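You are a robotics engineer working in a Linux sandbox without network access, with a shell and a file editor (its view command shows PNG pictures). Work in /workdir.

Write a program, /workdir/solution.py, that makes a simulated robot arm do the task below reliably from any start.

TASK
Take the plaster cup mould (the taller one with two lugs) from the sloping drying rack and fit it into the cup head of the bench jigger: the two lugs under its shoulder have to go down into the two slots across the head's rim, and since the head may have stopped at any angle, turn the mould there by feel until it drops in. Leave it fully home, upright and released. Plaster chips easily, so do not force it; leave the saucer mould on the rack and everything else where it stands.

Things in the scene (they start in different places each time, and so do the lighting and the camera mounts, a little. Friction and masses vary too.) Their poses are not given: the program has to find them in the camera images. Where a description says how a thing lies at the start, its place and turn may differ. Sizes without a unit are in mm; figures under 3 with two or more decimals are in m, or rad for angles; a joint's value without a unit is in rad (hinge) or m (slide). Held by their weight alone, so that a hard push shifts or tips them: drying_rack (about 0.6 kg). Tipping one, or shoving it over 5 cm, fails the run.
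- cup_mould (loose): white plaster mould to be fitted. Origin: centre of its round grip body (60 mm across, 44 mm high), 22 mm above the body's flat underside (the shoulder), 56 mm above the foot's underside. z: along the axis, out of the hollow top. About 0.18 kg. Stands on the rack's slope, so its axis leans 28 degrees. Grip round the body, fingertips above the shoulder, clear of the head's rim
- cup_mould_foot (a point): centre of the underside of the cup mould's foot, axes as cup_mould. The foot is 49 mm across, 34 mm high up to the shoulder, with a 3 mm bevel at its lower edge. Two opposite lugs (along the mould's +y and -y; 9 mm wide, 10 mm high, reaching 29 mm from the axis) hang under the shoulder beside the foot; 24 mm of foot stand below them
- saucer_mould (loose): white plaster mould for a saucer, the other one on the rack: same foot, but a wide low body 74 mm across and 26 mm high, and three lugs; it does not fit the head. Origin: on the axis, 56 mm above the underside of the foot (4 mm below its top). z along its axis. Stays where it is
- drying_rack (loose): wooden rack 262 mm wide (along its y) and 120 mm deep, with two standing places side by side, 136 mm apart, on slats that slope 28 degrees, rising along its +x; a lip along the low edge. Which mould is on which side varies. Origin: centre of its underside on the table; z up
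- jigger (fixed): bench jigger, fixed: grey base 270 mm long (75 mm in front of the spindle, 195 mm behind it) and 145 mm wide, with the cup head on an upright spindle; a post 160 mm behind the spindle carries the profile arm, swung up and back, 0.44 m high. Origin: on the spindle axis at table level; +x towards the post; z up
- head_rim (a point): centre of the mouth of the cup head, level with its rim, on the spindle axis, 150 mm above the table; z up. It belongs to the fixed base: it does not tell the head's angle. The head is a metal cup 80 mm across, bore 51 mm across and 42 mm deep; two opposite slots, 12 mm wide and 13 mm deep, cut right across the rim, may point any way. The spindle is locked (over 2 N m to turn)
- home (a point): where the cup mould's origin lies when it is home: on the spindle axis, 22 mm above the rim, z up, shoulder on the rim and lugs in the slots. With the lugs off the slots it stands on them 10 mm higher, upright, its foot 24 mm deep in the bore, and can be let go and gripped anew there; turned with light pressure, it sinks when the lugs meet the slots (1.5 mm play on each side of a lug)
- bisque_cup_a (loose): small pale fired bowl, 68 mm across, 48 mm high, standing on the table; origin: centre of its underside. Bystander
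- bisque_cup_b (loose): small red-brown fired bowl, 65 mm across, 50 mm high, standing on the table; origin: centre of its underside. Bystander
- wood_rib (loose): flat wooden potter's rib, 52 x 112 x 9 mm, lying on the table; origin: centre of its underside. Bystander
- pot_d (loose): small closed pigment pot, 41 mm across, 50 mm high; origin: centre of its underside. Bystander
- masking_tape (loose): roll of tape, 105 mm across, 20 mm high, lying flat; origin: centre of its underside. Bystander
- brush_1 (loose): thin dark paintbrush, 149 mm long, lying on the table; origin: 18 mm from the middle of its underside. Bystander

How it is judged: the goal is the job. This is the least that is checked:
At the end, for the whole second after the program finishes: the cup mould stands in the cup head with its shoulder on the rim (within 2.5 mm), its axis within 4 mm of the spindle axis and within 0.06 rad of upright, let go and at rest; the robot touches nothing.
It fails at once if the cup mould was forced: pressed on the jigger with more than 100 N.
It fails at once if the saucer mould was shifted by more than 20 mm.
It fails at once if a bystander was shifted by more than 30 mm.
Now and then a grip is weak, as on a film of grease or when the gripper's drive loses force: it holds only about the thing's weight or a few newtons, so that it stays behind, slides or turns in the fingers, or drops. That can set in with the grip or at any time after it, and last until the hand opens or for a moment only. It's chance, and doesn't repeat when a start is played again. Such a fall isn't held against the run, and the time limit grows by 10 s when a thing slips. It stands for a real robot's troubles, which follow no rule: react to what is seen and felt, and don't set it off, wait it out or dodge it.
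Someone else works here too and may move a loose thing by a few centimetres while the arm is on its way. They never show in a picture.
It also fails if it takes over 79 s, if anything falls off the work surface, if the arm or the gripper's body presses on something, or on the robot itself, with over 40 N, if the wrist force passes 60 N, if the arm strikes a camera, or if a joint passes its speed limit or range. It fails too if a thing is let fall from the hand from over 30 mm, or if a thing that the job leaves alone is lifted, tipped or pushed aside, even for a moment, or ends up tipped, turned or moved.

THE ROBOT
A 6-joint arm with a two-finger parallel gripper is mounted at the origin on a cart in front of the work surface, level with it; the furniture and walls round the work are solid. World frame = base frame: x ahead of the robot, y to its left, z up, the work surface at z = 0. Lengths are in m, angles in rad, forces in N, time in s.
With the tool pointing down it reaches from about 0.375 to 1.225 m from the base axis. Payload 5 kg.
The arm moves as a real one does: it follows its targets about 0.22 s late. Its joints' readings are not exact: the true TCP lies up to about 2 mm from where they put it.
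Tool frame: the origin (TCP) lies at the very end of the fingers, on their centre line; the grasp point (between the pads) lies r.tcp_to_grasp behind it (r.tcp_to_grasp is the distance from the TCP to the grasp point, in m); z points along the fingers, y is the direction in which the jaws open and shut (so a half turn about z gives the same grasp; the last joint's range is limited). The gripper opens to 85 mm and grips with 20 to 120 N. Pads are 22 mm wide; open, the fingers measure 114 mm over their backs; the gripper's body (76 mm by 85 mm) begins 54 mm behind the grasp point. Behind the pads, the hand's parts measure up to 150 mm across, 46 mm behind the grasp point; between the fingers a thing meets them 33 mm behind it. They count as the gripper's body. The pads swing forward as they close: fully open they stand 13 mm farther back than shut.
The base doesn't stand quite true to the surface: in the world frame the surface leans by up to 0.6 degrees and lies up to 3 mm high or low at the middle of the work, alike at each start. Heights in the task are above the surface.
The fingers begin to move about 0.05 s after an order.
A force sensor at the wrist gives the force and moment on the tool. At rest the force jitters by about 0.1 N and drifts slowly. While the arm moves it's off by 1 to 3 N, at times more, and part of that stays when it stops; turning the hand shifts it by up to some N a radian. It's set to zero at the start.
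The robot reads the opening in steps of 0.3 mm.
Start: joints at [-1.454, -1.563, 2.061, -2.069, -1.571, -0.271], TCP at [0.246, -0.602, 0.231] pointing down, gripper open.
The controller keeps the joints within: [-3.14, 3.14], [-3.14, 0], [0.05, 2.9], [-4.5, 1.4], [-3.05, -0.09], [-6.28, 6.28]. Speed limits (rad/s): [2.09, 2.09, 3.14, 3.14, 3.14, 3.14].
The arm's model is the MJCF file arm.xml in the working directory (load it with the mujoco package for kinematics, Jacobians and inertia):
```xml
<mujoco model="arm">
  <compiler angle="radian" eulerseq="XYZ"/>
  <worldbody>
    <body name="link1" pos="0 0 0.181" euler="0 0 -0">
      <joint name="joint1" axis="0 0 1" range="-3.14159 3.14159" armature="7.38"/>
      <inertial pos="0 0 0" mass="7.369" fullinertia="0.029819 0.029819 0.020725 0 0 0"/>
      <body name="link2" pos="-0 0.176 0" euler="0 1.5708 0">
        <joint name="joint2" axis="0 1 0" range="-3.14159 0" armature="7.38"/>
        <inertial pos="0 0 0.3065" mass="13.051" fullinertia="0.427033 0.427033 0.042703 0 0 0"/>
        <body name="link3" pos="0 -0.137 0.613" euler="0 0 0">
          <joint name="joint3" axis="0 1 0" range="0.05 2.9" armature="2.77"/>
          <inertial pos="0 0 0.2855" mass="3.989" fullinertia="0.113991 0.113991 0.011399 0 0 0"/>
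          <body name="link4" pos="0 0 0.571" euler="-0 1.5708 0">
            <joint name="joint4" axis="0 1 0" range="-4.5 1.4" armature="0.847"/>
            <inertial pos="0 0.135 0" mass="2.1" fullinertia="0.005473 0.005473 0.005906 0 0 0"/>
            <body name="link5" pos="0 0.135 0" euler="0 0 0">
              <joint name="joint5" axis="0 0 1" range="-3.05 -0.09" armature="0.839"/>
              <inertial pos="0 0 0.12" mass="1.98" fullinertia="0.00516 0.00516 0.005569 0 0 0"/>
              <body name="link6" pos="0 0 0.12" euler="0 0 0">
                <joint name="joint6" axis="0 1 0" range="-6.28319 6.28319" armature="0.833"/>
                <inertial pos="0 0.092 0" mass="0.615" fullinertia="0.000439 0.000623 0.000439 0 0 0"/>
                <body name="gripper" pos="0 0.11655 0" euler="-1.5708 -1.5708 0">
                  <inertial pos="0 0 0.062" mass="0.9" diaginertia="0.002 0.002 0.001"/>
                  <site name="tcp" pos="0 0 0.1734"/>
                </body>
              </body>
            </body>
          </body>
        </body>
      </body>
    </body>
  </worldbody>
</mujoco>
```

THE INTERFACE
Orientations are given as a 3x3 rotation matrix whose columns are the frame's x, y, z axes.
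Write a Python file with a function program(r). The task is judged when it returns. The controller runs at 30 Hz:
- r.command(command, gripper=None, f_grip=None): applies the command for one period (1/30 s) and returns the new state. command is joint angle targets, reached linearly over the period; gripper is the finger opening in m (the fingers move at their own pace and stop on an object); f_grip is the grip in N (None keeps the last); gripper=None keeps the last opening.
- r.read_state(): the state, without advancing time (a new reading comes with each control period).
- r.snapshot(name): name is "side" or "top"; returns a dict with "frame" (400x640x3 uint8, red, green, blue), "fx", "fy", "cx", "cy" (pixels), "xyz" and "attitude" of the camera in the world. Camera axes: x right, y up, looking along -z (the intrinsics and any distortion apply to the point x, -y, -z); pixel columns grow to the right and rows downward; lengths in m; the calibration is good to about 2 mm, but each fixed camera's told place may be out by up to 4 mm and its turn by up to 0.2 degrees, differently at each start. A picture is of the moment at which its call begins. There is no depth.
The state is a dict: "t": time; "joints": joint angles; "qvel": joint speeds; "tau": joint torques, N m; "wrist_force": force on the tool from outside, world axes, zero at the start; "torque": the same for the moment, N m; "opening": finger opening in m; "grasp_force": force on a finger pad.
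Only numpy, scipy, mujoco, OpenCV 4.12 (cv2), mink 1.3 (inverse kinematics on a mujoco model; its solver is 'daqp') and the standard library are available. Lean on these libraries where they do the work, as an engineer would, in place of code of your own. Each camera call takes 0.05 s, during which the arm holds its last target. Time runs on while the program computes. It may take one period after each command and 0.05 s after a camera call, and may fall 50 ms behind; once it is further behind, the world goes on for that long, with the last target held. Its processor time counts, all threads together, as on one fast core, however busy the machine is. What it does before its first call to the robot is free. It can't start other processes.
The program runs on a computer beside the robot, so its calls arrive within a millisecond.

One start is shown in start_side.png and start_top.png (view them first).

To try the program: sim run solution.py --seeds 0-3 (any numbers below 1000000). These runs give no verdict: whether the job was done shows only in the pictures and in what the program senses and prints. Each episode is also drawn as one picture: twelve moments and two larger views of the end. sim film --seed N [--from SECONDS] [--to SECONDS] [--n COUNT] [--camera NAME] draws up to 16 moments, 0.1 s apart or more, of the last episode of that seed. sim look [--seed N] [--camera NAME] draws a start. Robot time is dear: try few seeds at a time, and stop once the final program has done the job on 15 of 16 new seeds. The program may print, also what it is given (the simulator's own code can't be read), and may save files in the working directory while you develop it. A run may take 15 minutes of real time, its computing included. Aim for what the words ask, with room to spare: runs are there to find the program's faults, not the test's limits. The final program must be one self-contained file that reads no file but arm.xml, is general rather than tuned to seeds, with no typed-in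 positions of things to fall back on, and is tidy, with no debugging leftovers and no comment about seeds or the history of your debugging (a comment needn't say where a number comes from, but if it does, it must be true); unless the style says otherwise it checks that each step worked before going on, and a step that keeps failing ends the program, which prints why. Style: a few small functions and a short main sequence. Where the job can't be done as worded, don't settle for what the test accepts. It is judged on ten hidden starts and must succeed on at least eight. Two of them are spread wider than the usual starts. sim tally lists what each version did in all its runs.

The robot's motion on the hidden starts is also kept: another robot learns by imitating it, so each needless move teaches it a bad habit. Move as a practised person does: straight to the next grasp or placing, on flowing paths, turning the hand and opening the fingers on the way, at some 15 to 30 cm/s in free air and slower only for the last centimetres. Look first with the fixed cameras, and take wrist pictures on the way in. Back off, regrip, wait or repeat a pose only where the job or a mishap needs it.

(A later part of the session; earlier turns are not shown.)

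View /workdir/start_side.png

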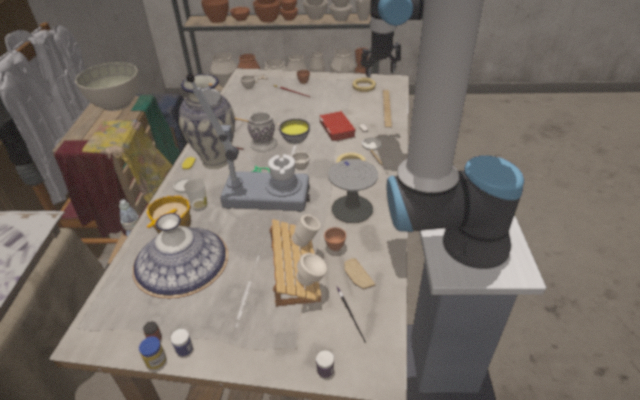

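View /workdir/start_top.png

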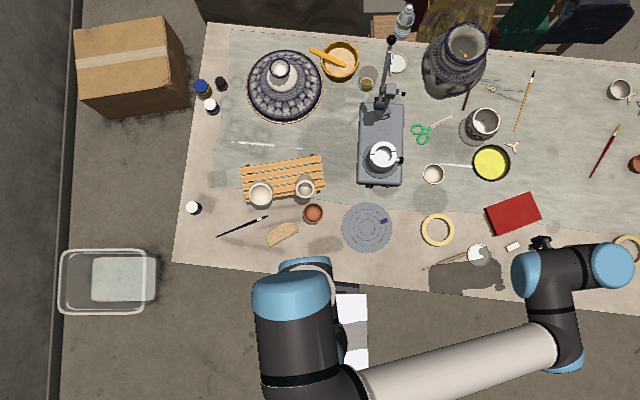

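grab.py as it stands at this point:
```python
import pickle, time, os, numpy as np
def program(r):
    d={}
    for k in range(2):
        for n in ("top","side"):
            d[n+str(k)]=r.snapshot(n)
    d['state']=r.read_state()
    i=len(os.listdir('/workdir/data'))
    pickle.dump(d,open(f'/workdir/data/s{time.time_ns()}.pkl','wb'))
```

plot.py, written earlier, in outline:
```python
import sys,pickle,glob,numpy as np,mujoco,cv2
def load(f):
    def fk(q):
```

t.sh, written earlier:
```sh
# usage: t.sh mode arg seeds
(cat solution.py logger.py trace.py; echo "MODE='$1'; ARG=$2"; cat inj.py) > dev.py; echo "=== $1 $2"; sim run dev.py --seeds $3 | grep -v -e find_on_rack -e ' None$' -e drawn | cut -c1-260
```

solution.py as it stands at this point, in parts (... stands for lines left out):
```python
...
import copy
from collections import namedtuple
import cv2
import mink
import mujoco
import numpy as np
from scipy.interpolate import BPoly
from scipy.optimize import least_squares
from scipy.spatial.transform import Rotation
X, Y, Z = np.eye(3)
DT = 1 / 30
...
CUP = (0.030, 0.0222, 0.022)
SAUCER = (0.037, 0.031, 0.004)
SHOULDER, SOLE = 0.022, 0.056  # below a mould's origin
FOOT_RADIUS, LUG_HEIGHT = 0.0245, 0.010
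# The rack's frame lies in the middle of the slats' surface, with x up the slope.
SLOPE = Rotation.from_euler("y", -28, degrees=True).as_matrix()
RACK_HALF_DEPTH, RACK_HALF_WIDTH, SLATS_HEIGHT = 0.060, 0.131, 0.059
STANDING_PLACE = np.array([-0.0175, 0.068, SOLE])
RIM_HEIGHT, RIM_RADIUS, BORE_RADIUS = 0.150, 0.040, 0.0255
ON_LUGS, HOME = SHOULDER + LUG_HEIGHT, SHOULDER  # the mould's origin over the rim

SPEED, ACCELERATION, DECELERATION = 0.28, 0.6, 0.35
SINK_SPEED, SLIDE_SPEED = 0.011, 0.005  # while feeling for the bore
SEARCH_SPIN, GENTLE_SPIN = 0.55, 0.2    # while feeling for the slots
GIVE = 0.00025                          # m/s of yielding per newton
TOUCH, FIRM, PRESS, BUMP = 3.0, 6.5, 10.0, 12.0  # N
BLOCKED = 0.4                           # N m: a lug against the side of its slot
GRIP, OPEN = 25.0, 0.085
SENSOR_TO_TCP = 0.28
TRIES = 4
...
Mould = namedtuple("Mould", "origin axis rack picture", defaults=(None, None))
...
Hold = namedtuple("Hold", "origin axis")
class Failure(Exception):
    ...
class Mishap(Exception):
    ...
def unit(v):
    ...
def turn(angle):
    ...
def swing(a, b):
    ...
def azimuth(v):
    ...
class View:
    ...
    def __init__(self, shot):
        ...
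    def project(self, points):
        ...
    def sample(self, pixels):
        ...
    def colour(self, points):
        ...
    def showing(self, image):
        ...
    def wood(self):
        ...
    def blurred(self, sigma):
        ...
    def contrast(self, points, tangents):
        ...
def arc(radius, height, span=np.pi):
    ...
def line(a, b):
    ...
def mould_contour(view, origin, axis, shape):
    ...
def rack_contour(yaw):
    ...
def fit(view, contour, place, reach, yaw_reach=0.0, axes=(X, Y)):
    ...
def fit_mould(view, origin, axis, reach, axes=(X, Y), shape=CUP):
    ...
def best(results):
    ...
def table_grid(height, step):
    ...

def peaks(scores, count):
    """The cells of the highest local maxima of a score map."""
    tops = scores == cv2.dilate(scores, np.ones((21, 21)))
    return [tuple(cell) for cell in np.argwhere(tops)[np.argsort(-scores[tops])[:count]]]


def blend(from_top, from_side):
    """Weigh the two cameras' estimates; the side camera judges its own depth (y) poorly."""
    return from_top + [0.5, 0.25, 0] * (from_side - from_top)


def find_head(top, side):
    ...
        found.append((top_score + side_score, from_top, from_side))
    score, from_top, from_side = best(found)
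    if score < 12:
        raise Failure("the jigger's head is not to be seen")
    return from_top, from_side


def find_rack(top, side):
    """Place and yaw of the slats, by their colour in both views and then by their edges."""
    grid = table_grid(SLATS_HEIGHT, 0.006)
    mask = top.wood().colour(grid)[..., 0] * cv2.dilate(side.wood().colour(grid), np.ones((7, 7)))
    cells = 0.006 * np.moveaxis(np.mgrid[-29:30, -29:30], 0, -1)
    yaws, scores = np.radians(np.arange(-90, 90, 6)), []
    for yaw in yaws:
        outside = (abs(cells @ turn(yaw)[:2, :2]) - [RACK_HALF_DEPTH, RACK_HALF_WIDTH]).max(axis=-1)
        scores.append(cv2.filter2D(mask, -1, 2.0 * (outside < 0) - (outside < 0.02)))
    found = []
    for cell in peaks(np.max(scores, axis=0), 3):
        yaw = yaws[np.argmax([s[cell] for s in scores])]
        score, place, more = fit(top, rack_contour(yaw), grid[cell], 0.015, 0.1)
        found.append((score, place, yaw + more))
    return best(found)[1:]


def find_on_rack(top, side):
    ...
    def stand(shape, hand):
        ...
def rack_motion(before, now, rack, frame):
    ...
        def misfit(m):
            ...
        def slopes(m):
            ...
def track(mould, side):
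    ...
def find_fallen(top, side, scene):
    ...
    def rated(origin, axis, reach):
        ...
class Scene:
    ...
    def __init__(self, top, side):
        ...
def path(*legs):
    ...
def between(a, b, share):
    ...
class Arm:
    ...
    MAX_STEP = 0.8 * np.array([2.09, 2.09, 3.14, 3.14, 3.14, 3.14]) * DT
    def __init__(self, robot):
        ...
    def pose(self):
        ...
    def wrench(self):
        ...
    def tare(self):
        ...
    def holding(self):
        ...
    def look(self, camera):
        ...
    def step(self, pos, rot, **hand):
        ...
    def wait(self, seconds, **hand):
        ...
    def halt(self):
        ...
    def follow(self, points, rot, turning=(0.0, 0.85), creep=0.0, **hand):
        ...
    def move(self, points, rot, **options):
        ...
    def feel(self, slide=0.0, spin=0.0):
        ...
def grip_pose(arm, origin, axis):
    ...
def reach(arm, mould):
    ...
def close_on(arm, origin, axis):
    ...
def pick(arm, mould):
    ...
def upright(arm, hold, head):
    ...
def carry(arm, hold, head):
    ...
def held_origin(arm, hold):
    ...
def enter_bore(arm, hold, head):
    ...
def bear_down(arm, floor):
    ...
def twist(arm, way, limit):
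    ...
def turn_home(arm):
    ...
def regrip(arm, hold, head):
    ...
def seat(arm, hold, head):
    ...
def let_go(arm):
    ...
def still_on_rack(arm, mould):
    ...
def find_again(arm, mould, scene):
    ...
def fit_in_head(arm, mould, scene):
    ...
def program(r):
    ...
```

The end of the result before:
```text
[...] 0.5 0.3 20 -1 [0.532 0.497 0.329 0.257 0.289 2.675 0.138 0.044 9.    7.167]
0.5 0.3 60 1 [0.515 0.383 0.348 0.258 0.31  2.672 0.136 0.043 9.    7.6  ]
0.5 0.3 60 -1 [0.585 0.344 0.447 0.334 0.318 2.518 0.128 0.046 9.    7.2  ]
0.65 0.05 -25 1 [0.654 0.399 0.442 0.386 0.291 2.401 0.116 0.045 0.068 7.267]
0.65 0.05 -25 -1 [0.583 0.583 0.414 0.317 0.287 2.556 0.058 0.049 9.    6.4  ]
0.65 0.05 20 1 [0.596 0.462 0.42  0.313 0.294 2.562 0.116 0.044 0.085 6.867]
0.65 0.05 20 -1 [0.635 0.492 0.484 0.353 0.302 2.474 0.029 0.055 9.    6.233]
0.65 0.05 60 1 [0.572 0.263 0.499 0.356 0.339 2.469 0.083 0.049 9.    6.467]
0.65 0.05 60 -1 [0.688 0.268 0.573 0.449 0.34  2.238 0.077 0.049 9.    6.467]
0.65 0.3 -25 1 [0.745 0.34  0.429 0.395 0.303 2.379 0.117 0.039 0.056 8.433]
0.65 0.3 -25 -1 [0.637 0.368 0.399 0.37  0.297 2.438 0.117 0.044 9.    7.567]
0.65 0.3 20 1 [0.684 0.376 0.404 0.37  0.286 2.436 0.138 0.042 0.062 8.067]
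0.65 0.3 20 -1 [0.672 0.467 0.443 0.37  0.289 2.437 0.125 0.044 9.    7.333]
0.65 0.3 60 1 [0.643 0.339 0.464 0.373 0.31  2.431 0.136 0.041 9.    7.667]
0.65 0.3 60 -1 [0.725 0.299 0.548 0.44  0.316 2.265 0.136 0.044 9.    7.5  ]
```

```bash
cd /workdir; cat >> inj.py <<'E'
if MODE=='inhead':
    _e=seat
    def seat(arm,hold,head):
        if _first(): raise Mishap('test')
        _e(arm,hold,head)
E
sh t.sh lay "(.63,.03,-45,1.0)" 20; sh t.sh inhead 0 23; sh t.sh none 0 100-107 | grep -v track
```

```text
=== lay (.63,.03,-45,1.0)
seed 20: stopped at 20.87 s: the arm or the gripper's body pressed on something with over 40 N (gripper body on tagine_lid_c0) (20.87 s, 1.6 s of it while the program computed)
  peaks (forces smoothed over 0.04 s; joint_speed as a share of its limit): {'wrist_N': 41.04, 'joint_speed': 0.53}
  printed:
    2.87 track (np.float32(2.6730855), (array([0.3939, 0.258 , 0.1007]), array([-0.4443, -0.1516,  0.8829])))
    3.88 track (np.float32(1.3903881), (array([0.3939, 0.2579, 0.1007]), array([-0.4442, -0.152 ,  0.8829])))
    Fetching the mould again: test.
    10.17 track (np.float32(48.568836), (array([0.3924, 0.2613, 0.1007]), array([-0.4441, -0.1522,  0.8829])))
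    14.52 track (np.float32(48.56915), (array([0.3919, 0.2623, 0.1007]), array([-0.444 , -0.1525,  0.8829])))
    16.03 find_fallen (array([0.6449, 0.0744, 0.0269]), array([0.1728, 0.9799, 0.0995]))
    16.03 find_again (array([0.6449, 0.0744, 0.0269]), array([0.1728, 0.9799, 0.0995])) [ 246.4 -601.1  231.9] [0.28 0.32 1.09 0.  ]
    /workdir/logs/1799222867600721674.pkl
1 run
=== inhead 0
seed 23: ran (27.97 s, 1.53 s of it while the program computed)
  peaks (forces smoothed over 0.04 s; joint_speed as a share of its limit): {'wrist_N': 18.41, 'joint_speed': 0.52}
  printed:
    2.54 track (np.float32(0.7725369), (array([0.5245, 0.1232, 0.0993]), array([-0.4216, -0.2066,  0.8829])))
    3.52 track (np.float32(0.7838394), (array([0.5246, 0.1232, 0.0993]), array([-0.4214, -0.2069,  0.8829])))
    9.39 enter_bore None [ 554.7 -108.6  170.1] [-6.57  5.16 16.05  0.01]
    Fetching the mould again: test.
    10.64 track (np.float32(33.15813), (array([0.5458, 0.0778, 0.0993]), array([-0.4223, -0.2051,  0.8829])))
    13.99 track (np.float32(33.26789), (array([0.546 , 0.0778, 0.0993]), array([-0.4222, -0.2054,  0.8829])))
    15.43 find_fallen (array([ 0.5547, -0.1088,  0.1811]), array([0., 0., 1.]))
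    15.43 find_again (array([ 0.5547, -0.1088,  0.1811]), array([0., 0., 1.])) [ 246.3 -601.2  231.8] [ 0.15  0.15  0.21 -0.01]
    23.50 twist (1.3469999999999989, np.False_) [ 554.5 -108.8  165.3] [-0.24 -1.45  2.71  0.1 ]
    25.37 twist (0.132, np.True_) [ 554.4 -108.2  155.8] [-4.68  6.26 12.3  -0.93]
    25.47 turn_home True [ 554.4 -108.1  155.7] [ 0.1   4.73  9.02 -0.53]
    /workdir/logs/1799222906392538644.pkl
1 run
=== none 0
seed 100: ran (19.69 s, 0.19 s of it while the program computed)
  peaks (forces smoothed over 0.04 s; joint_speed as a share of its limit): {'wrist_N': 11.55, 'joint_speed': 0.41}
  printed:
    10.32 enter_bore None [524.6 -53.  168. ] [-2.22  1.98 10.57 -0.02]
    15.39 twist (2.3920000000000026, np.False_) [526.8 -52.9 167.4] [5.73 3.22 0.42 0.03]
    16.89 twist (0.07866666666666668, np.False_) [527.6 -52.6 158. ] [ 5.52 -0.39  1.69 -0.08]
    17.09 twist (0.002, np.True_) [527.8 -52.6 157.9] [ 0.08  0.89  8.88 -0.56]
    17.19 turn_home True [527.8 -52.6 158. ] [-0.14  0.39  7.43  0.1 ]
    /workdir/logs/1799222935557436347.pkl
seed 101: ran (16.2 s, 0.2 s of it while the program computed)
  peaks (forces smoothed over 0.04 s; joint_speed as a share of its limit): {'wrist_N': 19.91, 'joint_speed': 0.41}
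  printed:
    10.47 enter_bore None [ 530.2 -145.7  168.1] [-5.74  6.08 15.23 -0.07]
    11.97 twist (0.43033333333333307, np.False_) [ 529.3 -145.7  167.7] [0.35 0.13 0.87 0.05]
    13.60 twist (0.09866666666666668, np.True_) [ 529.5 -145.   158.3] [ 4.87  9.02  9.04 -0.88]
    13.70 turn_home True [ 529.5 -145.1  158.2] [ 2.77  6.11  9.09 -0.63]
    /workdir/logs/1799222930521708669.pkl
seed 102: ran (19.1 s, 0.2 s of it while the program computed)
  peaks (forces smoothed over 0.04 s; joint_speed as a share of its limit): {'wrist_N': 13.06, 'joint_speed': 0.43}
  printed:
    10.77 enter_bore None [ 546.7 -173.4  166.6] [-2.    2.55 11.15 -0.04]
    14.17 twist (1.475333333333332, np.False_) [ 546.4 -173.9  166.3] [-0.65 -2.02  0.78 -0.05]
    15.73 twist (0.08533333333333334, np.False_) [ 546.4 -174.6  156.8] [ 1.41 -7.22  2.82  0.22]
    16.50 twist (0.07200000000000001, np.True_) [ 546.6 -174.8  156.7] [-0.02  0.24  9.36  0.46]
    16.60 turn_home True [ 546.6 -174.8  156.7] [0.21 0.45 9.7  0.66]
    /workdir/logs/1799222932506348963.pkl
seed 103: ran (16.19 s, 0.19 s of it while the program computed)
  peaks (forces smoothed over 0.04 s; joint_speed as a share of its limit): {'wrist_N': 9.91, 'joint_speed': 0.43}
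  printed:
    Stopped: the mould's foot does not go into the bore.
    /workdir/logs/1799222936611189677.pkl
seed 104: ran (19.87 s, 0.17 s of it while the program computed)
  peaks (forces smoothed over 0.04 s; joint_speed as a share of its limit): {'wrist_N': 15.41, 'joint_speed': 0.44}
  printed:
    10.20 enter_bore None [ 556.9 -123.   169.6] [-2.36  2.72 11.08 -0.05]
    15.53 twist (2.538666666666671, np.False_) [ 563.1 -119.1  169.2] [10.95 -4.1   1.4   0.01]
    17.20 twist (0.07200000000000001, np.True_) [ 564.1 -119.   159.8] [5.03 1.4  5.06 0.64]
    17.37 turn_home True [ 564.2 -119.   159.7] [ 0.84  2.49  9.58 -0.19]
    /workdir/logs/1799222951172187377.pkl
seed 105: ran (19.1 s, 0.17 s of it while the program computed)
  peaks (forces smoothed over 0.04 s; joint_speed as a share of its limit): {'wrist_N': 13.37, 'joint_speed': 0.39}
  printed:
    12.90 enter_bore None [ 537.5 -191.2  166.2] [-2.54  2.54 12.   -0.01]
    14.83 twist (0.6686666666666662, np.False_) [ 537.4 -191.2  165.7] [0.15 0.21 0.09 0.01]
    16.50 twist (0.10533333333333335, np.True_) [ 537.3 -190.8  156.4] [-1.1   8.7  12.63 -0.73]
    16.60 turn_home True [ 537.3 -190.7  156.4] [ 0.82  6.57 10.19 -0.96]
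    /workdir/logs/1799222954996650995.pkl
seed 106: ran (1.4 s)
  peaks (forces smoothed over 0.04 s; joint_speed as a share of its limit): {'wrist_N': 0.02, 'joint_speed': 0.0}
  printed:
    Stopped: the jigger's head is not to be seen.
    /workdir/logs/1799222939964248749.pkl
seed 107: ran (19.27 s, 0.17 s of it while the program computed)
  peaks (forces smoothed over 0.04 s; joint_speed as a share of its limit): {'wrist_N': 12.65, 'joint_speed': 0.48}
  printed:
    10.93 enter_bore None [ 565.4 -213.4  169.8] [-1.47  2.06 11.05 -0.04]
    14.93 twist (1.8053333333333317, np.False_) [ 566.3 -213.   169.2] [ 0.43  1.21 -0.72  0.03]
    16.67 twist (0.12533333333333335, np.True_) [ 566.3 -213.3  160.2] [-3.12 -6.36  7.84  0.93]
    16.77 turn_home True [ 566.3 -213.3  160.2] [-2.36 -4.97  8.07  1.12]
    /workdir/logs/1799222957852874092.pkl
8 run
```

```bash
cd /workdir; python plot.py logs/1799222936611189677.pkl 4 20; cat > t4.py <<'E'
import solution as S,pickle,glob,numpy as np,cv2
np.set_printoptions(suppress=True,precision=4)
b=S.best
def bb(r):
    r=list(r)
    if len(r)==3: print('  ',r)
    return b(r)
S.best=bb; T=[]
for k in ('6611189677','9964248749'):
    log,sh=pickle.load(open(glob.glob(f'logs/*{k}*')[0],'rb'))
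    T.append(np.hstack([cv2.resize(sh[0][2]['frame'][70:270,200:480,::-1],None,fx=3.3,fy=3.3,interpolation=cv2.INTER_CUBIC),cv2.resize(sh[1][2]['frame'][130:330,150:430,::-1],None,fx=3.3,fy=3.3,interpolation=cv2.INTER_CUBIC)]))
    try: sc=S.Scene(S.View(sh[0][2]),S.View(sh[1][2])); print(sc.head,sc.side_error,sc.mould[:3])
    except Exception as e: print(e)
cv2.imwrite('pics/z.png',np.vstack(T))
E
python t4.py
```

View /workdir/pics/z.png

View /workdir/pics/plot.png

```text
   [(np.float32(19.900822), array([ 0.5829, -0.2397,  0.15  ]), array([ 0.5808, -0.2456,  0.15  ])), (np.float32(12.040363), array([ 0.8728, -0.0763,  0.15  ]), array([ 0.8809, -0.0719,  0.15  ])), (np.float32(9.103431), array([ 0.8559, -0.5521,  0.15  ]), array([ 0.8363, -0.5734,  0.15  ]))]
   [(np.float32(9.07823), array([0.4736, 0.0876, 0.059 ]), np.float64(0.38137902047863914)), (np.float32(5.36857), array([0.8732, 0.4789, 0.059 ]), np.float64(-1.4348265716752369)), (np.float32(5.9096007), array([ 0.9803, -0.0524,  0.059 ]), np.float64(-1.267606816555577))]
[ 0.5818 -0.2412  0.15  ] [-0.0011 -0.0045  0.    ] (array([0.4084, 0.134 , 0.101 ]), array([-0.4357, -0.1747,  0.8829]), array([0.4711, 0.0859, 0.059 ]))
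   [(np.float32(10.767135), array([ 0.8637, -0.0894,  0.15  ]), array([ 0.8834, -0.0747,  0.15  ])), (np.float32(7.851694), array([ 0.3085, -0.5878,  0.15  ]), array([ 0.3194, -0.6125,  0.15  ])), (np.float32(6.60773), array([ 0.4712, -0.5937,  0.15  ]), array([ 0.4881, -0.6181,  0.15  ]))]
the jigger's head is not to be seen
```

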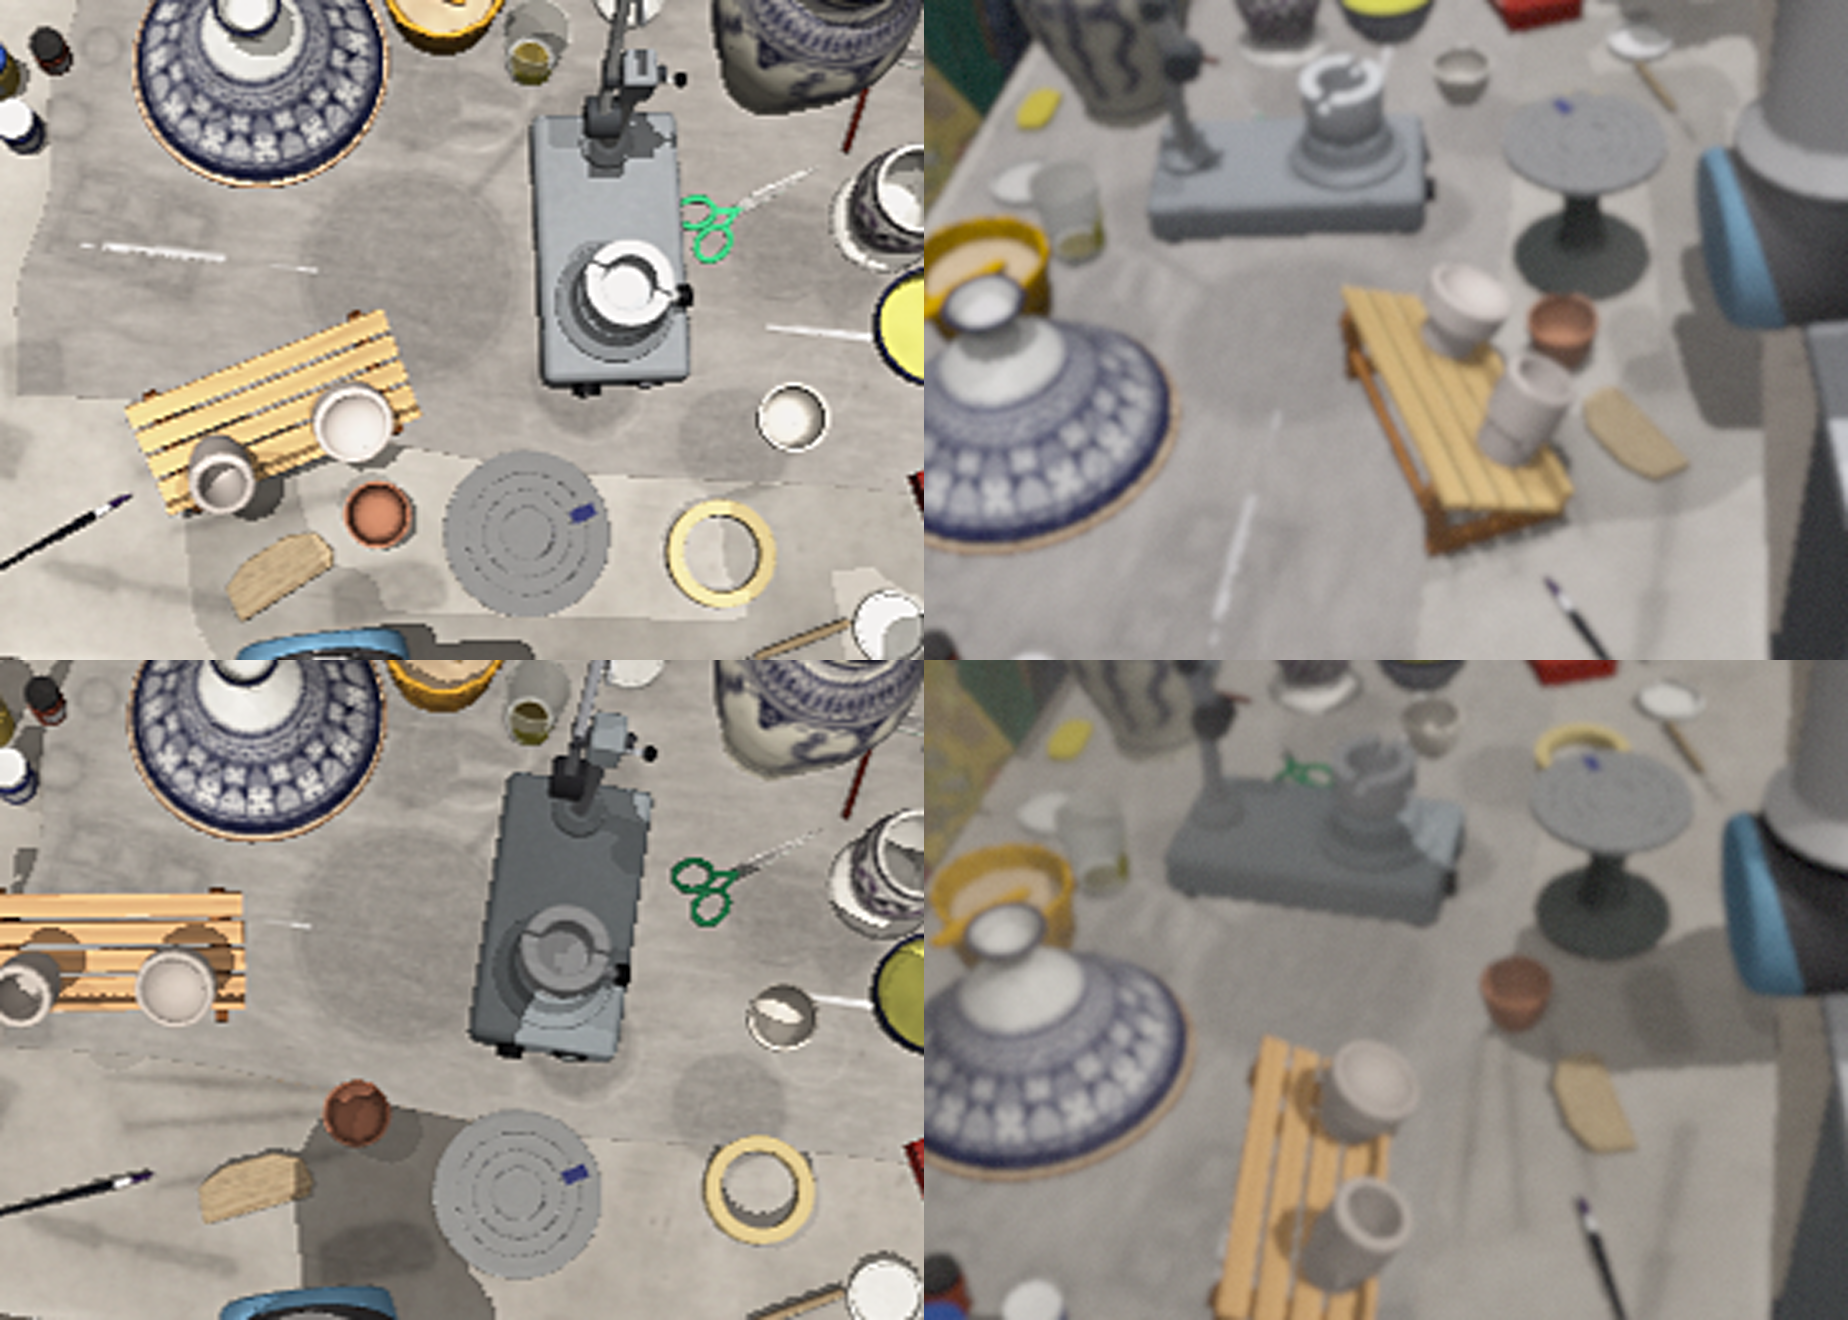

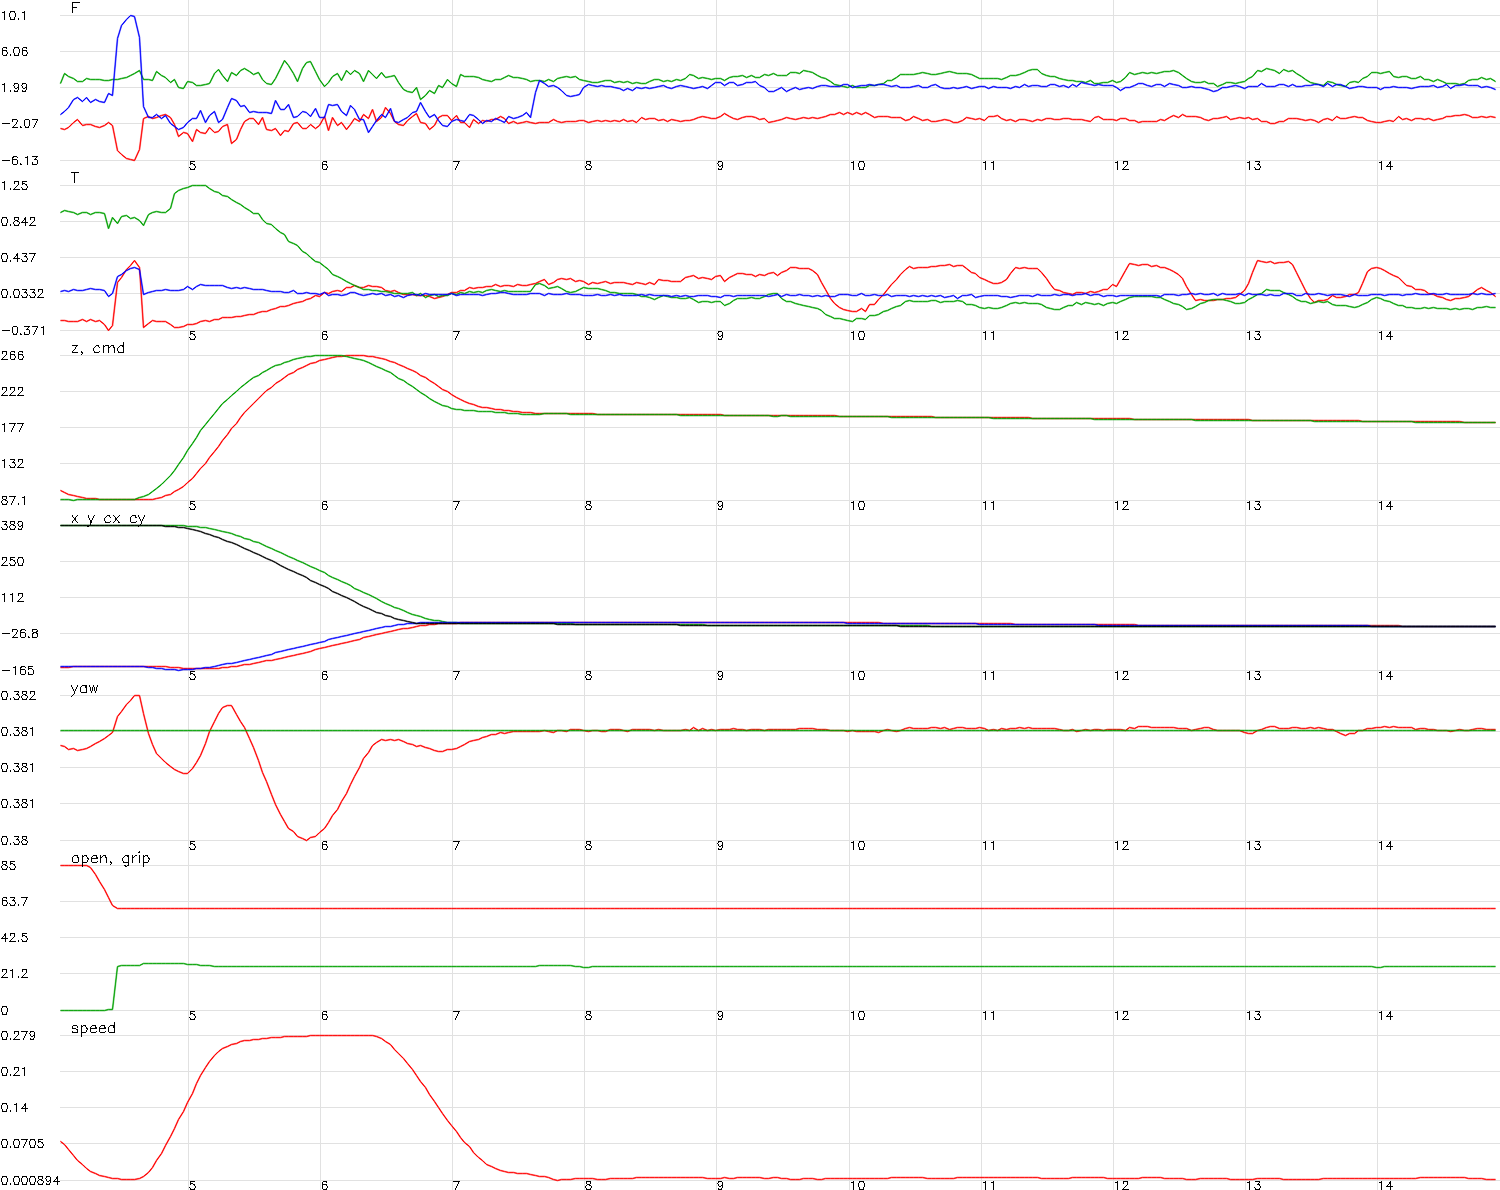

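```bash
cd /workdir; cat >> inj.py <<'E'
if MODE=='rimdrop':
    _c2=carry
    def carry(arm,hold,head): _c2(arm,hold,head+np.array(ARG)*1e-3)
    def enter_bore(arm,hold,head):
        while arm.feel()[2]<3 and arm.pos[2]>.17: pass
        note('touch',held_origin(arm,hold)-head-SOLE*Z); arm.halt(); arm.wait(.5,gripper=.068); arm.look('side')
        arm.wait(.3,gripper=.085); arm.move(path([arm.pos,arm.pos+.06*Z,arm.pos+[-.1,-.3,.1]]),arm.rot); arm.wait(.3); arm.look('top'); arm.look('side'); raise Failure('test')
E
for a in "(0,0,0) 8" "(3,0,0) 7" "(-7,0,0) 5" "(4,6,0) 7"; do sh t.sh rimdrop $a | grep -e touch -e seed; done
cat > sh3.py <<'E'
import pickle,cv2,numpy as np,glob,solution as S
R=[]
for f in sorted(glob.glob('logs/*'))[-4:]:
    log,sh=pickle.load(open(f,'rb')); sc=S.Scene(S.View(sh[0][2]),S.View(sh[1][2])); T=[]
    for t,n,d in sh[-3:]:
        u=S.View(d).project(sc.head+[0,0,.03]).astype(int); T.append(cv2.resize(d['frame'][u[1]-30:u[1]+30,u[0]-35:u[0]+35,::-1],None,fx=6,fy=6,interpolation=cv2.INTER_CUBIC))
    R.append(np.vstack(T))
cv2.imwrite('pics/z.png',np.hstack(R))
E
python sh3.py
```

View /workdir/pics/z.png

```text
seed 8: ran (12.68 s, 0.17 s of it while the program computed)
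    8.03 touch [-0.0001  0.0001 -0.0014]
seed 7: ran (13.52 s, 0.17 s of it while the program computed)
    8.88 touch [ 0.0029  0.     -0.0021]
seed 5: ran (12.7 s, 0.18 s of it while the program computed)
    8.05 touch [-0.0071  0.0001  0.0025]
seed 7: ran (13.19 s, 0.21 s of it while the program computed)
    8.54 touch [0.0039 0.0061 0.0018]
```

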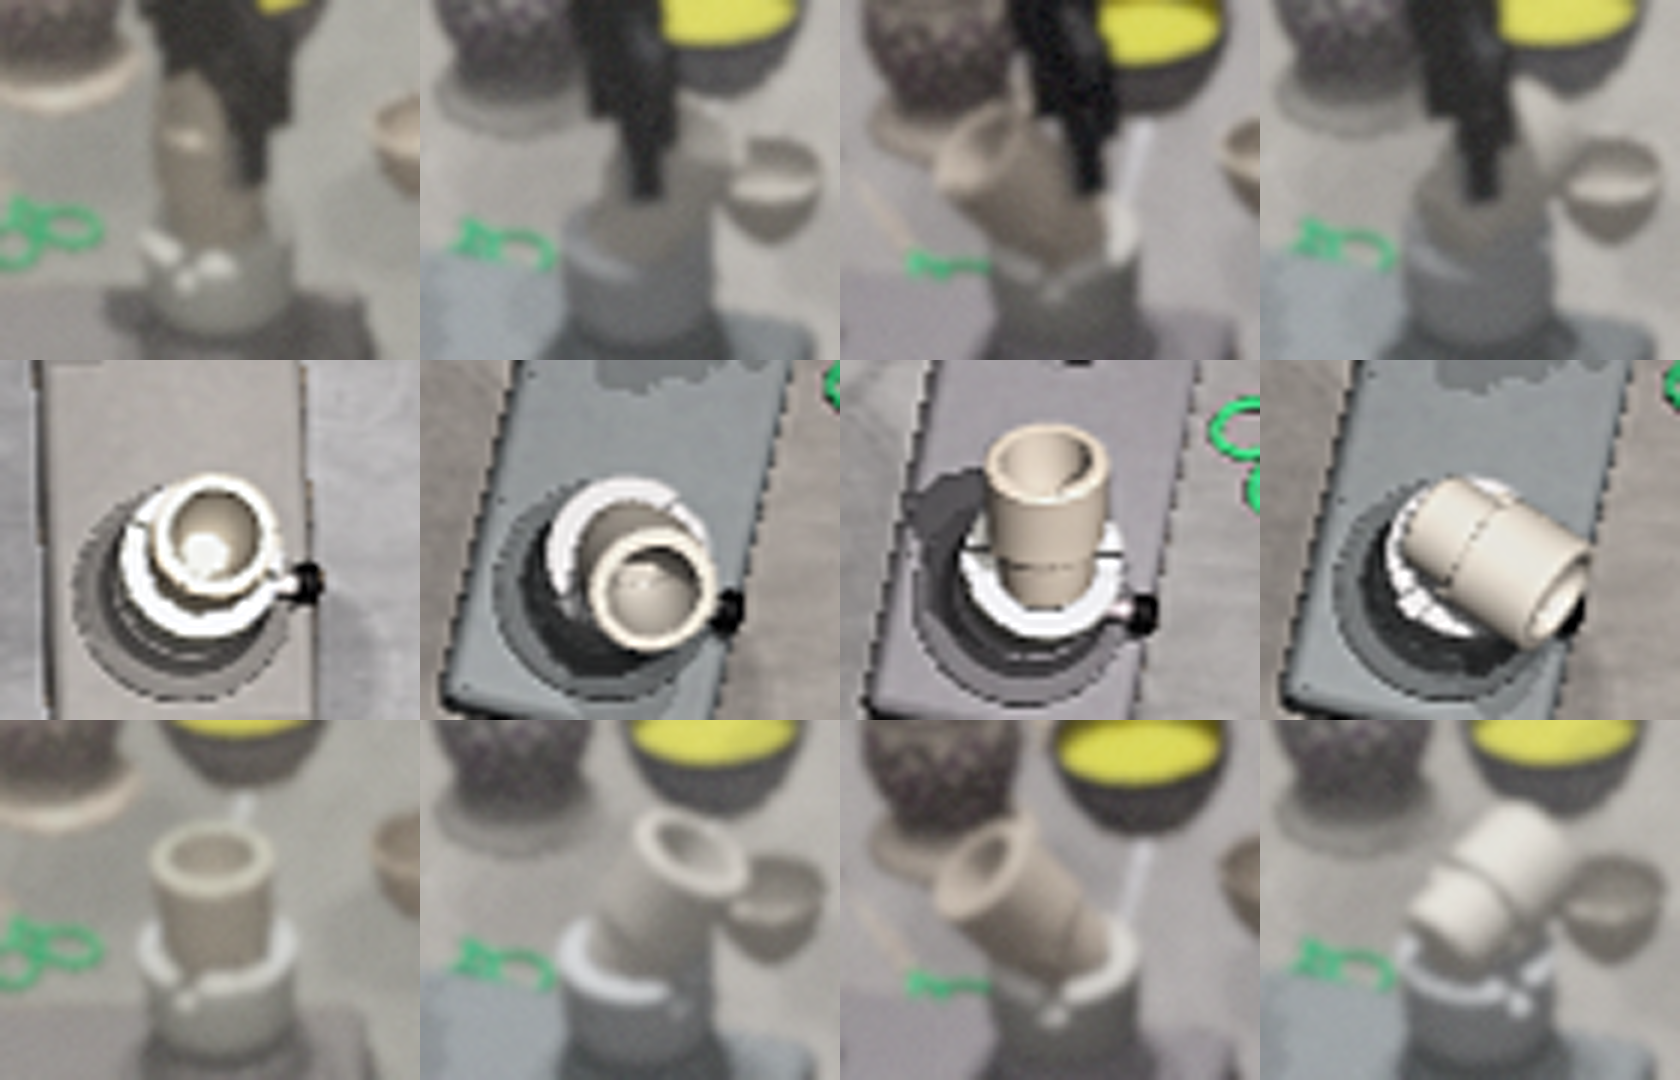

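```bash
cd /workdir; cat > grab.py <<'E'
import pickle, time
def program(r):
    pickle.dump({n+'0':r.snapshot(n) for n in ("top","side")},open(f'/workdir/data/x{time.time_ns()}.pkl','wb'))
E
sim run grab.py --seeds 200-239 >/dev/null
cat > t5.py <<'E'
from solution import *
import pickle,glob,time
from plot import load
np.set_printoptions(suppress=True,precision=1,linewidth=200)
rows=[];seen=set()
for f in sorted(glob.glob('logs/*'))[1:]:
    L,sh=load(f); z=L['p'][:,2]; k=np.where((L['t']>7)&(z<.172)&(np.hypot(*(L['p'][:,:2]-[.56,-.16]).T)<.13)&(L['opening']<.062))[0]
    if not len(k) or L['t'][k[0]]>15 or '494425' in f or '141206' in f: continue
    top,side=View(sh[0][2]),View(sh[1][2]); ht,hs=find_head(top,side); m,_=find_on_rack(top,side)
    key=tuple(np.round(ht,3))
    if key in seen: continue
    seen.add(key); ct=fit_mould(top,m.origin,m.axis,.01)[1]; cs=fit_mould(side,ct,m.axis,.02)[1]
    p=L['p'][k[0],:2]; r=np.r_[p-blend(ht,hs)[:2],p-(ht+m.origin-ct)[:2],(p-ht[:2]),(cs-ct)[:2],(hs-ht)[:2]]*1e3; rows.append(r); print(f[-10:],r)
rows=np.array(rows); print(rows.mean(0),rows.std(0),sep='\n')
for j in(0,1):
    for c in (6,8): print(j,c,np.polyfit(rows[:,c+j],rows[:,4+j],1)*10)
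E
python t5.py
```

```text
120963.pkl [ 0.5 -2.8  0.9 -3.3  2.2 -5.2  2.5 -7.5  3.4 -9.7]
459707.pkl [ 0.1 -2.5  1.1 -1.6  1.1 -0.   0.   6.6  1.9 10. ]
998882.pkl [-1.9  3.4 -2.4  2.9 -2.1  2.2  0.6 -1.6 -0.3 -4.7]
443996.pkl [-0.4 -0.1 -0.7  0.5 -1.3  0.5 -1.2  0.  -1.9  2.2]
463512.pkl [ 2.3 -1.3  3.6 -1.   5.7 -1.   4.1  0.3  6.9  1.6]
918449.pkl [-0.1  0.2  1.5 -0.1  1.2 -0.4 -0.6 -1.3  2.5 -2.5]
166355.pkl [-0.1  0.1  0.7 -0.5 -0.3 -0.5 -1.9 -0.3 -0.3 -2.5]
840108.pkl [ -1.4   2.7  -1.2   2.2  -1.5  -0.3  -0.6  -9.1  -0.3 -11.9]
813796.pkl [-1.  -2.  -0.5 -1.1 -2.4  0.5 -3.7  6.2 -2.8 10. ]
502200.pkl [-0.6 -2.   0.6 -1.3 -0.3 -1.  -1.6  1.3  0.6  4.1]
703284.pkl [ 0.7  0.8  1.5  1.5  7.4  0.3 11.6 -4.1 13.4 -2.2]
927833.pkl [-1.2 -1.1  0.  -0.9  0.4 -1.8  0.6 -2.8  3.1 -2.8]
865925.pkl [-0.2  0.2 -0.1  0.3 -2.6 -0.6 -5.  -3.8 -4.7 -3.1]
046385.pkl [-0.7 -2.4 -0.3 -2.5  1.8 -3.5  4.7 -3.8  5.  -4.4]
538644.pkl [-0.2  0.2  0.8  0.9  0.2  1.2 -1.6  1.3  0.9  3.8]
708669.pkl [-0.1  0.1  0.7 -0.7  0.7 -1.7  0.  -4.1  1.6 -7.2]
348963.pkl [ -1.4   1.5  -0.    1.4  -3.2  -1.7  -6.2 -13.4  -3.4 -12.8]
436347.pkl [-0.5  3.2 -0.8  3.2  0.8  4.8  3.1  6.3  2.5  6.2]
Traceback (most recent call last):
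  File "/workdir/t5.py", line 7, in <module>
    L,sh=load(f); z=L['p'][:,2]; k=np.where((L['t']>7)&(z<.172)&(np.hypot(*(L['p'][:,:2]-[.56,-.16]).T)<.13)&(L['opening']<.062))[0]
         ~~~~^^^
  File "/workdir/plot.py", line 8, in load
    for k in('c','p'): L[k][:,3]=np.unwrap(L[k][:,3])
                                           ~~~~^^^^^
IndexError: too many indices for array: array is 1-dimensional, but 2 were indexed
```

```bash
cd /workdir; cp solution.py old.py; python - <<'E'
s=open('solution.py').read()
def sub(a,b,new):
    global s
    i=s.index(a); j=s.index(b,i); s=s[:i]+new+s[j:]
def rep(a,b):
    global s
    assert a in s,a; s=s.replace(a,b)
sub('def blend(','def find_rack','''def base_contour():
    """The outline of the jigger's base, about its spindle."""
    corners = [[x, y, 0] for x, y in ((-0.075, -0.0725), (0.195, -0.0725), (0.195, 0.0725), (-0.075, 0.0725))]
    return np.concatenate([line(corners[i - 1], corners[i]) for i in range(4)], axis=1)[:, ::2]


def find_head(top):
    """The centre of the head's rim: a ring lighter than what is round it, on the jigger's base."""
    grid = table_grid(RIM_HEIGHT, 0.002)
    slope = np.array(np.gradient(np.log(top.colour(grid).mean(axis=-1) + 20)))
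    slope /= np.linalg.norm(slope, axis=0) + 0.04  # so that a ring in shadow counts as much as a lit one
    cells = 0.002 * np.mgrid[-22:23, -22:23]
    inward = -cells * (abs(np.hypot(*cells) - RIM_RADIUS) < 0.002)
    scores = sum(cv2.filter2D(s, -1, kernel) for s, kernel in zip(slope, inward))
    rim = np.concatenate([arc(RIM_RADIUS, 0), arc(BORE_RADIUS, 0)], axis=1)
    found = []
    for cell in peaks(scores, 8):
        rim_score, centre, _ = fit(top, rim, grid[cell], 0.003)
        base_score = fit(top, base_contour(), centre * [1, 1, 0] + BASE_HEIGHT * Z, 0.0, np.pi)[0]
        found.append((rim_score * base_score, centre, rim_score, base_score))
    return found


''')
rep("RIM_HEIGHT, RIM_RADIUS, BORE_RADIUS = 0.150, 0.040, 0.0255","BASE_HEIGHT, RIM_HEIGHT, RIM_RADIUS, BORE_RADIUS = 0.040, 0.150, 0.040, 0.0255")
open('solution.py','w').write(s)
E
cat > t6.py <<'E'
import solution as S,old,pickle,glob,time,numpy as np
np.set_printoptions(suppress=True,precision=2,linewidth=200)
D=[(f[-10:],(lambda d:(d['top0'],d['side0']))(pickle.load(open(f,'rb')))) for f in sorted(glob.glob('data/*'))]
for f in sorted(glob.glob('logs/*'))[-12:-4]:
    sh=pickle.load(open(f,'rb'))[1]; D.append((f[-10:],(sh[0][2],sh[1][2])))
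pickle.dump(D,open('all.pkl','wb'))
for H in (.03,.04,.05):
  S.BASE_HEIGHT=H; M=[]
  for n,(a,b) in D:
    t=time.process_time(); F=S.find_head(S.View(a)); t=time.process_time()-t
    o=np.argsort([-f[0] for f in F]); A,B=F[o[0]],F[o[1]]; M.append((A[0]/B[0],A[3]))
    if H==.04: print(n,o[0],A[1][:2],np.array([A[0],*A[2:]]),B[1][:2],np.array([B[0],*B[2:]]),int(t*1e3))
  print(H,np.min(M,0),np.mean(M,0))
E
python t6.py
```

```text
0.03 [1.39 6.28] [1.89 7.84]
/seed0.pkl 0 [ 0.58 -0.14] [97.08 11.67  8.32] [ 0.67 -0.51] [46.92  9.91  4.73] 57
/seed1.pkl 0 [ 0.6  -0.25] [88.48 11.72  7.55] [ 0.67 -0.52] [47.81  9.41  5.08] 57
seed10.pkl 0 [ 0.59 -0.17] [106.61  12.09   8.82] [0.86 0.12] [55.22  8.39  6.59] 56
seed11.pkl 0 [ 0.52 -0.17] [93.03 11.81  7.88] [ 0.63 -0.48] [37.28  6.94  5.37] 56
seed12.pkl 0 [ 0.56 -0.17] [88.9  11.73  7.58] [0.82 0.11] [50.32  7.7   6.53] 55
seed13.pkl 0 [ 0.56 -0.18] [82.91 11.91  6.96] [0.86 0.11] [53.51  8.17  6.55] 55
seed14.pkl 0 [ 0.55 -0.2 ] [100.75  12.08   8.34] [0.75 0.05] [49.33  7.93  6.22] 55
seed15.pkl 0 [ 0.54 -0.14] [80.41 11.67  6.89] [0.83 0.04] [52.52  7.19  7.3 ] 55
seed16.pkl 0 [ 0.58 -0.15] [76.62 11.59  6.61] [ 0.66 -0.52] [44.56  9.04  4.93] 55
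seed17.pkl 0 [ 0.56 -0.16] [84.51 12.14  6.96] [0.83 0.04] [55.3   7.65  7.23] 55
seed18.pkl 0 [ 0.57 -0.08] [102.66  11.93   8.6 ] [ 0.67 -0.51] [47.67  9.34  5.1 ] 58
seed19.pkl 0 [ 0.58 -0.11] [108.01  12.73   8.48] [ 0.67 -0.51] [47.75  9.58  4.98] 57
/seed2.pkl 0 [ 0.57 -0.17] [89.28 11.67  7.65] [0.86 0.11] [56.19  8.43  6.66] 56
seed20.pkl 0 [ 0.58 -0.24] [81.88 10.91  7.5 ] [0.73 0.07] [44.18  7.5   5.89] 55
seed21.pkl 0 [ 0.55 -0.06] [90.84 12.45  7.3 ] [0.87 0.12] [49.89  7.84  6.37] 55
seed22.pkl 0 [ 0.58 -0.22] [88.83 11.59  7.66] [ 0.67 -0.52] [58.08 10.85  5.35] 58
seed23.pkl 0 [ 0.55 -0.11] [101.79  13.15   7.74] [ 0.64 -0.48] [39.64  7.71  5.14] 57
/seed3.pkl 0 [ 0.56 -0.09] [100.05  12.18   8.21] [0.86 0.11] [57.54  8.75  6.57] 60
/seed4.pkl 0 [ 0.58 -0.2 ] [100.1   12.89   7.77] [ 0.67 -0.51] [52.03 10.36  5.02] 56
/seed5.pkl 0 [ 0.57 -0.17] [76.7  11.18  6.86] [0.83 0.03] [55.83  7.74  7.21] 55
/seed6.pkl 0 [ 0.59 -0.11] [69.59 10.88  6.39] [0.84 0.03] [44.55  6.83  6.52] 55
/seed7.pkl 0 [ 0.57 -0.18] [86.05 12.34  6.97] [ 0.67 -0.52] [50.36  9.96  5.05] 56
/seed8.pkl 0 [ 0.55 -0.17] [96.81 12.26  7.9 ] [ 0.67 -0.52] [53.63 10.43  5.14] 58
/seed9.pkl 0 [ 0.56 -0.16] [96.77 12.62  7.67] [ 0.67 -0.52] [56.86 10.6   5.36] 58
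712611.pkl 0 [ 0.59 -0.16] [84.24 12.03  7.  ] [0.83 0.03] [49.96  7.12  7.01] 56
691541.pkl 0 [ 0.57 -0.15] [99.52 12.96  7.68] [ 0.67 -0.52] [48.17  9.9   4.86] 55
864361.pkl 0 [ 0.54 -0.16] [81.29  9.39  8.66] [ 0.67 -0.51] [45.52  9.05  5.03] 56
899854.pkl 0 [ 0.55 -0.14] [78.88 11.46  6.88] [ 0.67 -0.52] [46.1   9.81  4.7 ] 57
196039.pkl 0 [ 0.6 -0.1] [78.65  9.26  8.49] [0.73 0.1 ] [44.32  7.39  6.  ] 57
820136.pkl 0 [ 0.59 -0.11] [113.05  13.13   8.61] [0.75 0.04] [47.5   7.65  6.21] 56
925781.pkl 0 [ 0.6  -0.12] [93.53 12.14  7.71] [0.86 0.11] [49.7   8.12  6.12] 56
350436.pkl 0 [ 0.59 -0.13] [103.44  13.16   7.86] [0.83 0.04] [45.66  7.25  6.3 ] 56
935214.pkl 0 [ 0.55 -0.18] [96.23 12.01  8.01] [0.82 0.09] [48.44  7.51  6.45] 56
397726.pkl 0 [ 0.56 -0.12] [78.95 11.43  6.91] [ 0.66 -0.52] [42.19  8.84  4.77] 55
759655.pkl 0 [ 0.57 -0.18] [87.76 12.18  7.21] [ 0.67 -0.53] [46.41  9.64  4.81] 55
644468.pkl 0 [ 0.55 -0.09] [91.78 11.6   7.91] [0.83 0.04] [50.1   7.32  6.85] 55
683312.pkl 0 [ 0.55 -0.14] [79.55 10.78  7.38] [ 0.67 -0.52] [46.43  9.6   4.84] 58
948559.pkl 0 [ 0.56 -0.16] [77.92 11.64  6.7 ] [0.86 0.12] [48.49  7.86  6.17] 57
560303.pkl 0 [ 0.53 -0.21] [96.39 12.32  7.82] [ 0.67 -0.52] [45.03  9.58  4.7 ] 56
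466378.pkl 0 [ 0.57 -0.18] [103.4   13.05   7.93] [ 0.67 -0.52] [52.84  9.75  5.42] 56
718450.pkl 0 [ 0.57 -0.21] [109.47  12.95   8.46] [ 0.67 -0.51] [47.71  9.73  4.9 ] 56
982700.pkl 0 [ 0.56 -0.21] [102.59  12.5    8.2 ] [0.86 0.12] [53.85  8.43  6.38] 56
942583.pkl 0 [ 0.55 -0.11] [99.95 12.4   8.06] [ 0.67 -0.52] [45.88  9.33  4.91] 55
568664.pkl 0 [ 0.59 -0.2 ] [78.2  11.67  6.7 ] [0.86 0.12] [52.63  8.26  6.37] 55
623003.pkl 0 [ 0.54 -0.17] [100.71  12.45   8.09] [0.86 0.11] [54.24  8.48  6.4 ] 55
993208.pkl 0 [ 0.56 -0.14] [76.68 11.01  6.97] [0.74 0.04] [41.96  7.25  5.79] 58
348185.pkl 0 [ 0.54 -0.11] [93.52 12.12  7.72] [0.81 0.09] [40.19  6.86  5.86] 58
721228.pkl 0 [ 0.58 -0.15] [96.41 12.08  7.98] [0.84 0.04] [49.73  7.43  6.69] 56
284497.pkl 0 [ 0.57 -0.17] [87.1  12.34  7.06] [ 0.66 -0.51] [45.96  9.36  4.91] 56
329496.pkl 0 [ 0.57 -0.08] [89.48 12.16  7.36] [ 0.67 -0.52] [48.47  9.8   4.95] 57
735429.pkl 0 [ 0.59 -0.14] [81.69 11.87  6.88] [ 0.67 -0.52] [43.01  9.03  4.76] 55
538115.pkl 0 [ 0.54 -0.14] [72.36 10.94  6.61] [0.85 0.11] [47.86  8.04  5.95] 54
686562.pkl 0 [ 0.54 -0.16] [99.55 12.81  7.77] [0.86 0.11] [53.17  8.41  6.32] 54
923952.pkl 0 [ 0.56 -0.11] [97.28 11.63  8.37] [0.72 0.08] [43.21  7.09  6.09] 56
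900501.pkl 0 [ 0.53 -0.22] [107.1   12.37   8.66] [0.74 0.04] [50.67  8.25  6.14] 57
436591.pkl 0 [ 0.57 -0.2 ] [87.07 11.75  7.41] [0.84 0.03] [46.25  6.73  6.87] 56
768514.pkl 0 [ 0.57 -0.15] [83.21 11.86  7.02] [ 0.66 -0.51] [49.36 10.09  4.89] 55
957422.pkl 0 [ 0.58 -0.22] [96.7  11.47  8.43] [ 0.67 -0.51] [43.93  8.67  5.06] 55
956828.pkl 0 [ 0.55 -0.13] [94.04 11.15  8.43] [ 0.67 -0.52] [46.06  8.81  5.23] 55
775954.pkl 0 [ 0.53 -0.3 ] [82.02 10.91  7.52] [ 0.68 -0.52] [48.62  8.98  5.41] 56
340930.pkl 0 [ 0.57 -0.2 ] [103.22  12.43   8.31] [0.82 0.1 ] [51.72  7.74  6.68] 56
015661.pkl 0 [ 0.58 -0.24] [96.44 12.08  7.98] [ 0.66 -0.52] [48.47  9.02  5.37] 58
066246.pkl 0 [ 0.52 -0.18] [79.24 10.74  7.38] [ 0.66 -0.51] [41.69  8.84  4.71] 60
791081.pkl 0 [ 0.6  -0.12] [104.02  12.88   8.08] [ 0.67 -0.52] [53.86 10.49  5.14] 56
708669.pkl 0 [ 0.53 -0.14] [97.59 12.37  7.89] [ 0.67 -0.52] [55.33 10.6   5.22] 56
348963.pkl 0 [ 0.55 -0.17] [83.58 11.79  7.09] [0.87 0.12] [54.64  8.6   6.35] 56
436347.pkl 0 [ 0.52 -0.06] [84.64 12.04  7.03] [ 0.67 -0.52] [52.1   9.42  5.53] 56
189677.pkl 0 [ 0.58 -0.24] [100.21  12.32   8.13] [ 0.67 -0.51] [60.41 10.37  5.83] 57
248749.pkl 0 [ 0.57 -0.2 ] [73.12  8.37  8.73] [0.72 0.1 ] [48.01  7.55  6.36] 57
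187377.pkl 0 [ 0.56 -0.12] [96.57 11.99  8.05] [0.83 0.04] [50.39  7.34  6.87] 57
650995.pkl 0 [ 0.54 -0.19] [99.76 12.38  8.06] [0.86 0.12] [60.1   8.7   6.91] 58
874092.pkl 0 [ 0.57 -0.22] [83.76 11.79  7.11] [ 0.67 -0.52] [49.8  10.05  4.96] 59
0.04 [1.37 6.39] [1.87 7.68]
0.05 [1.36 6.44] [1.98 8.16]
```

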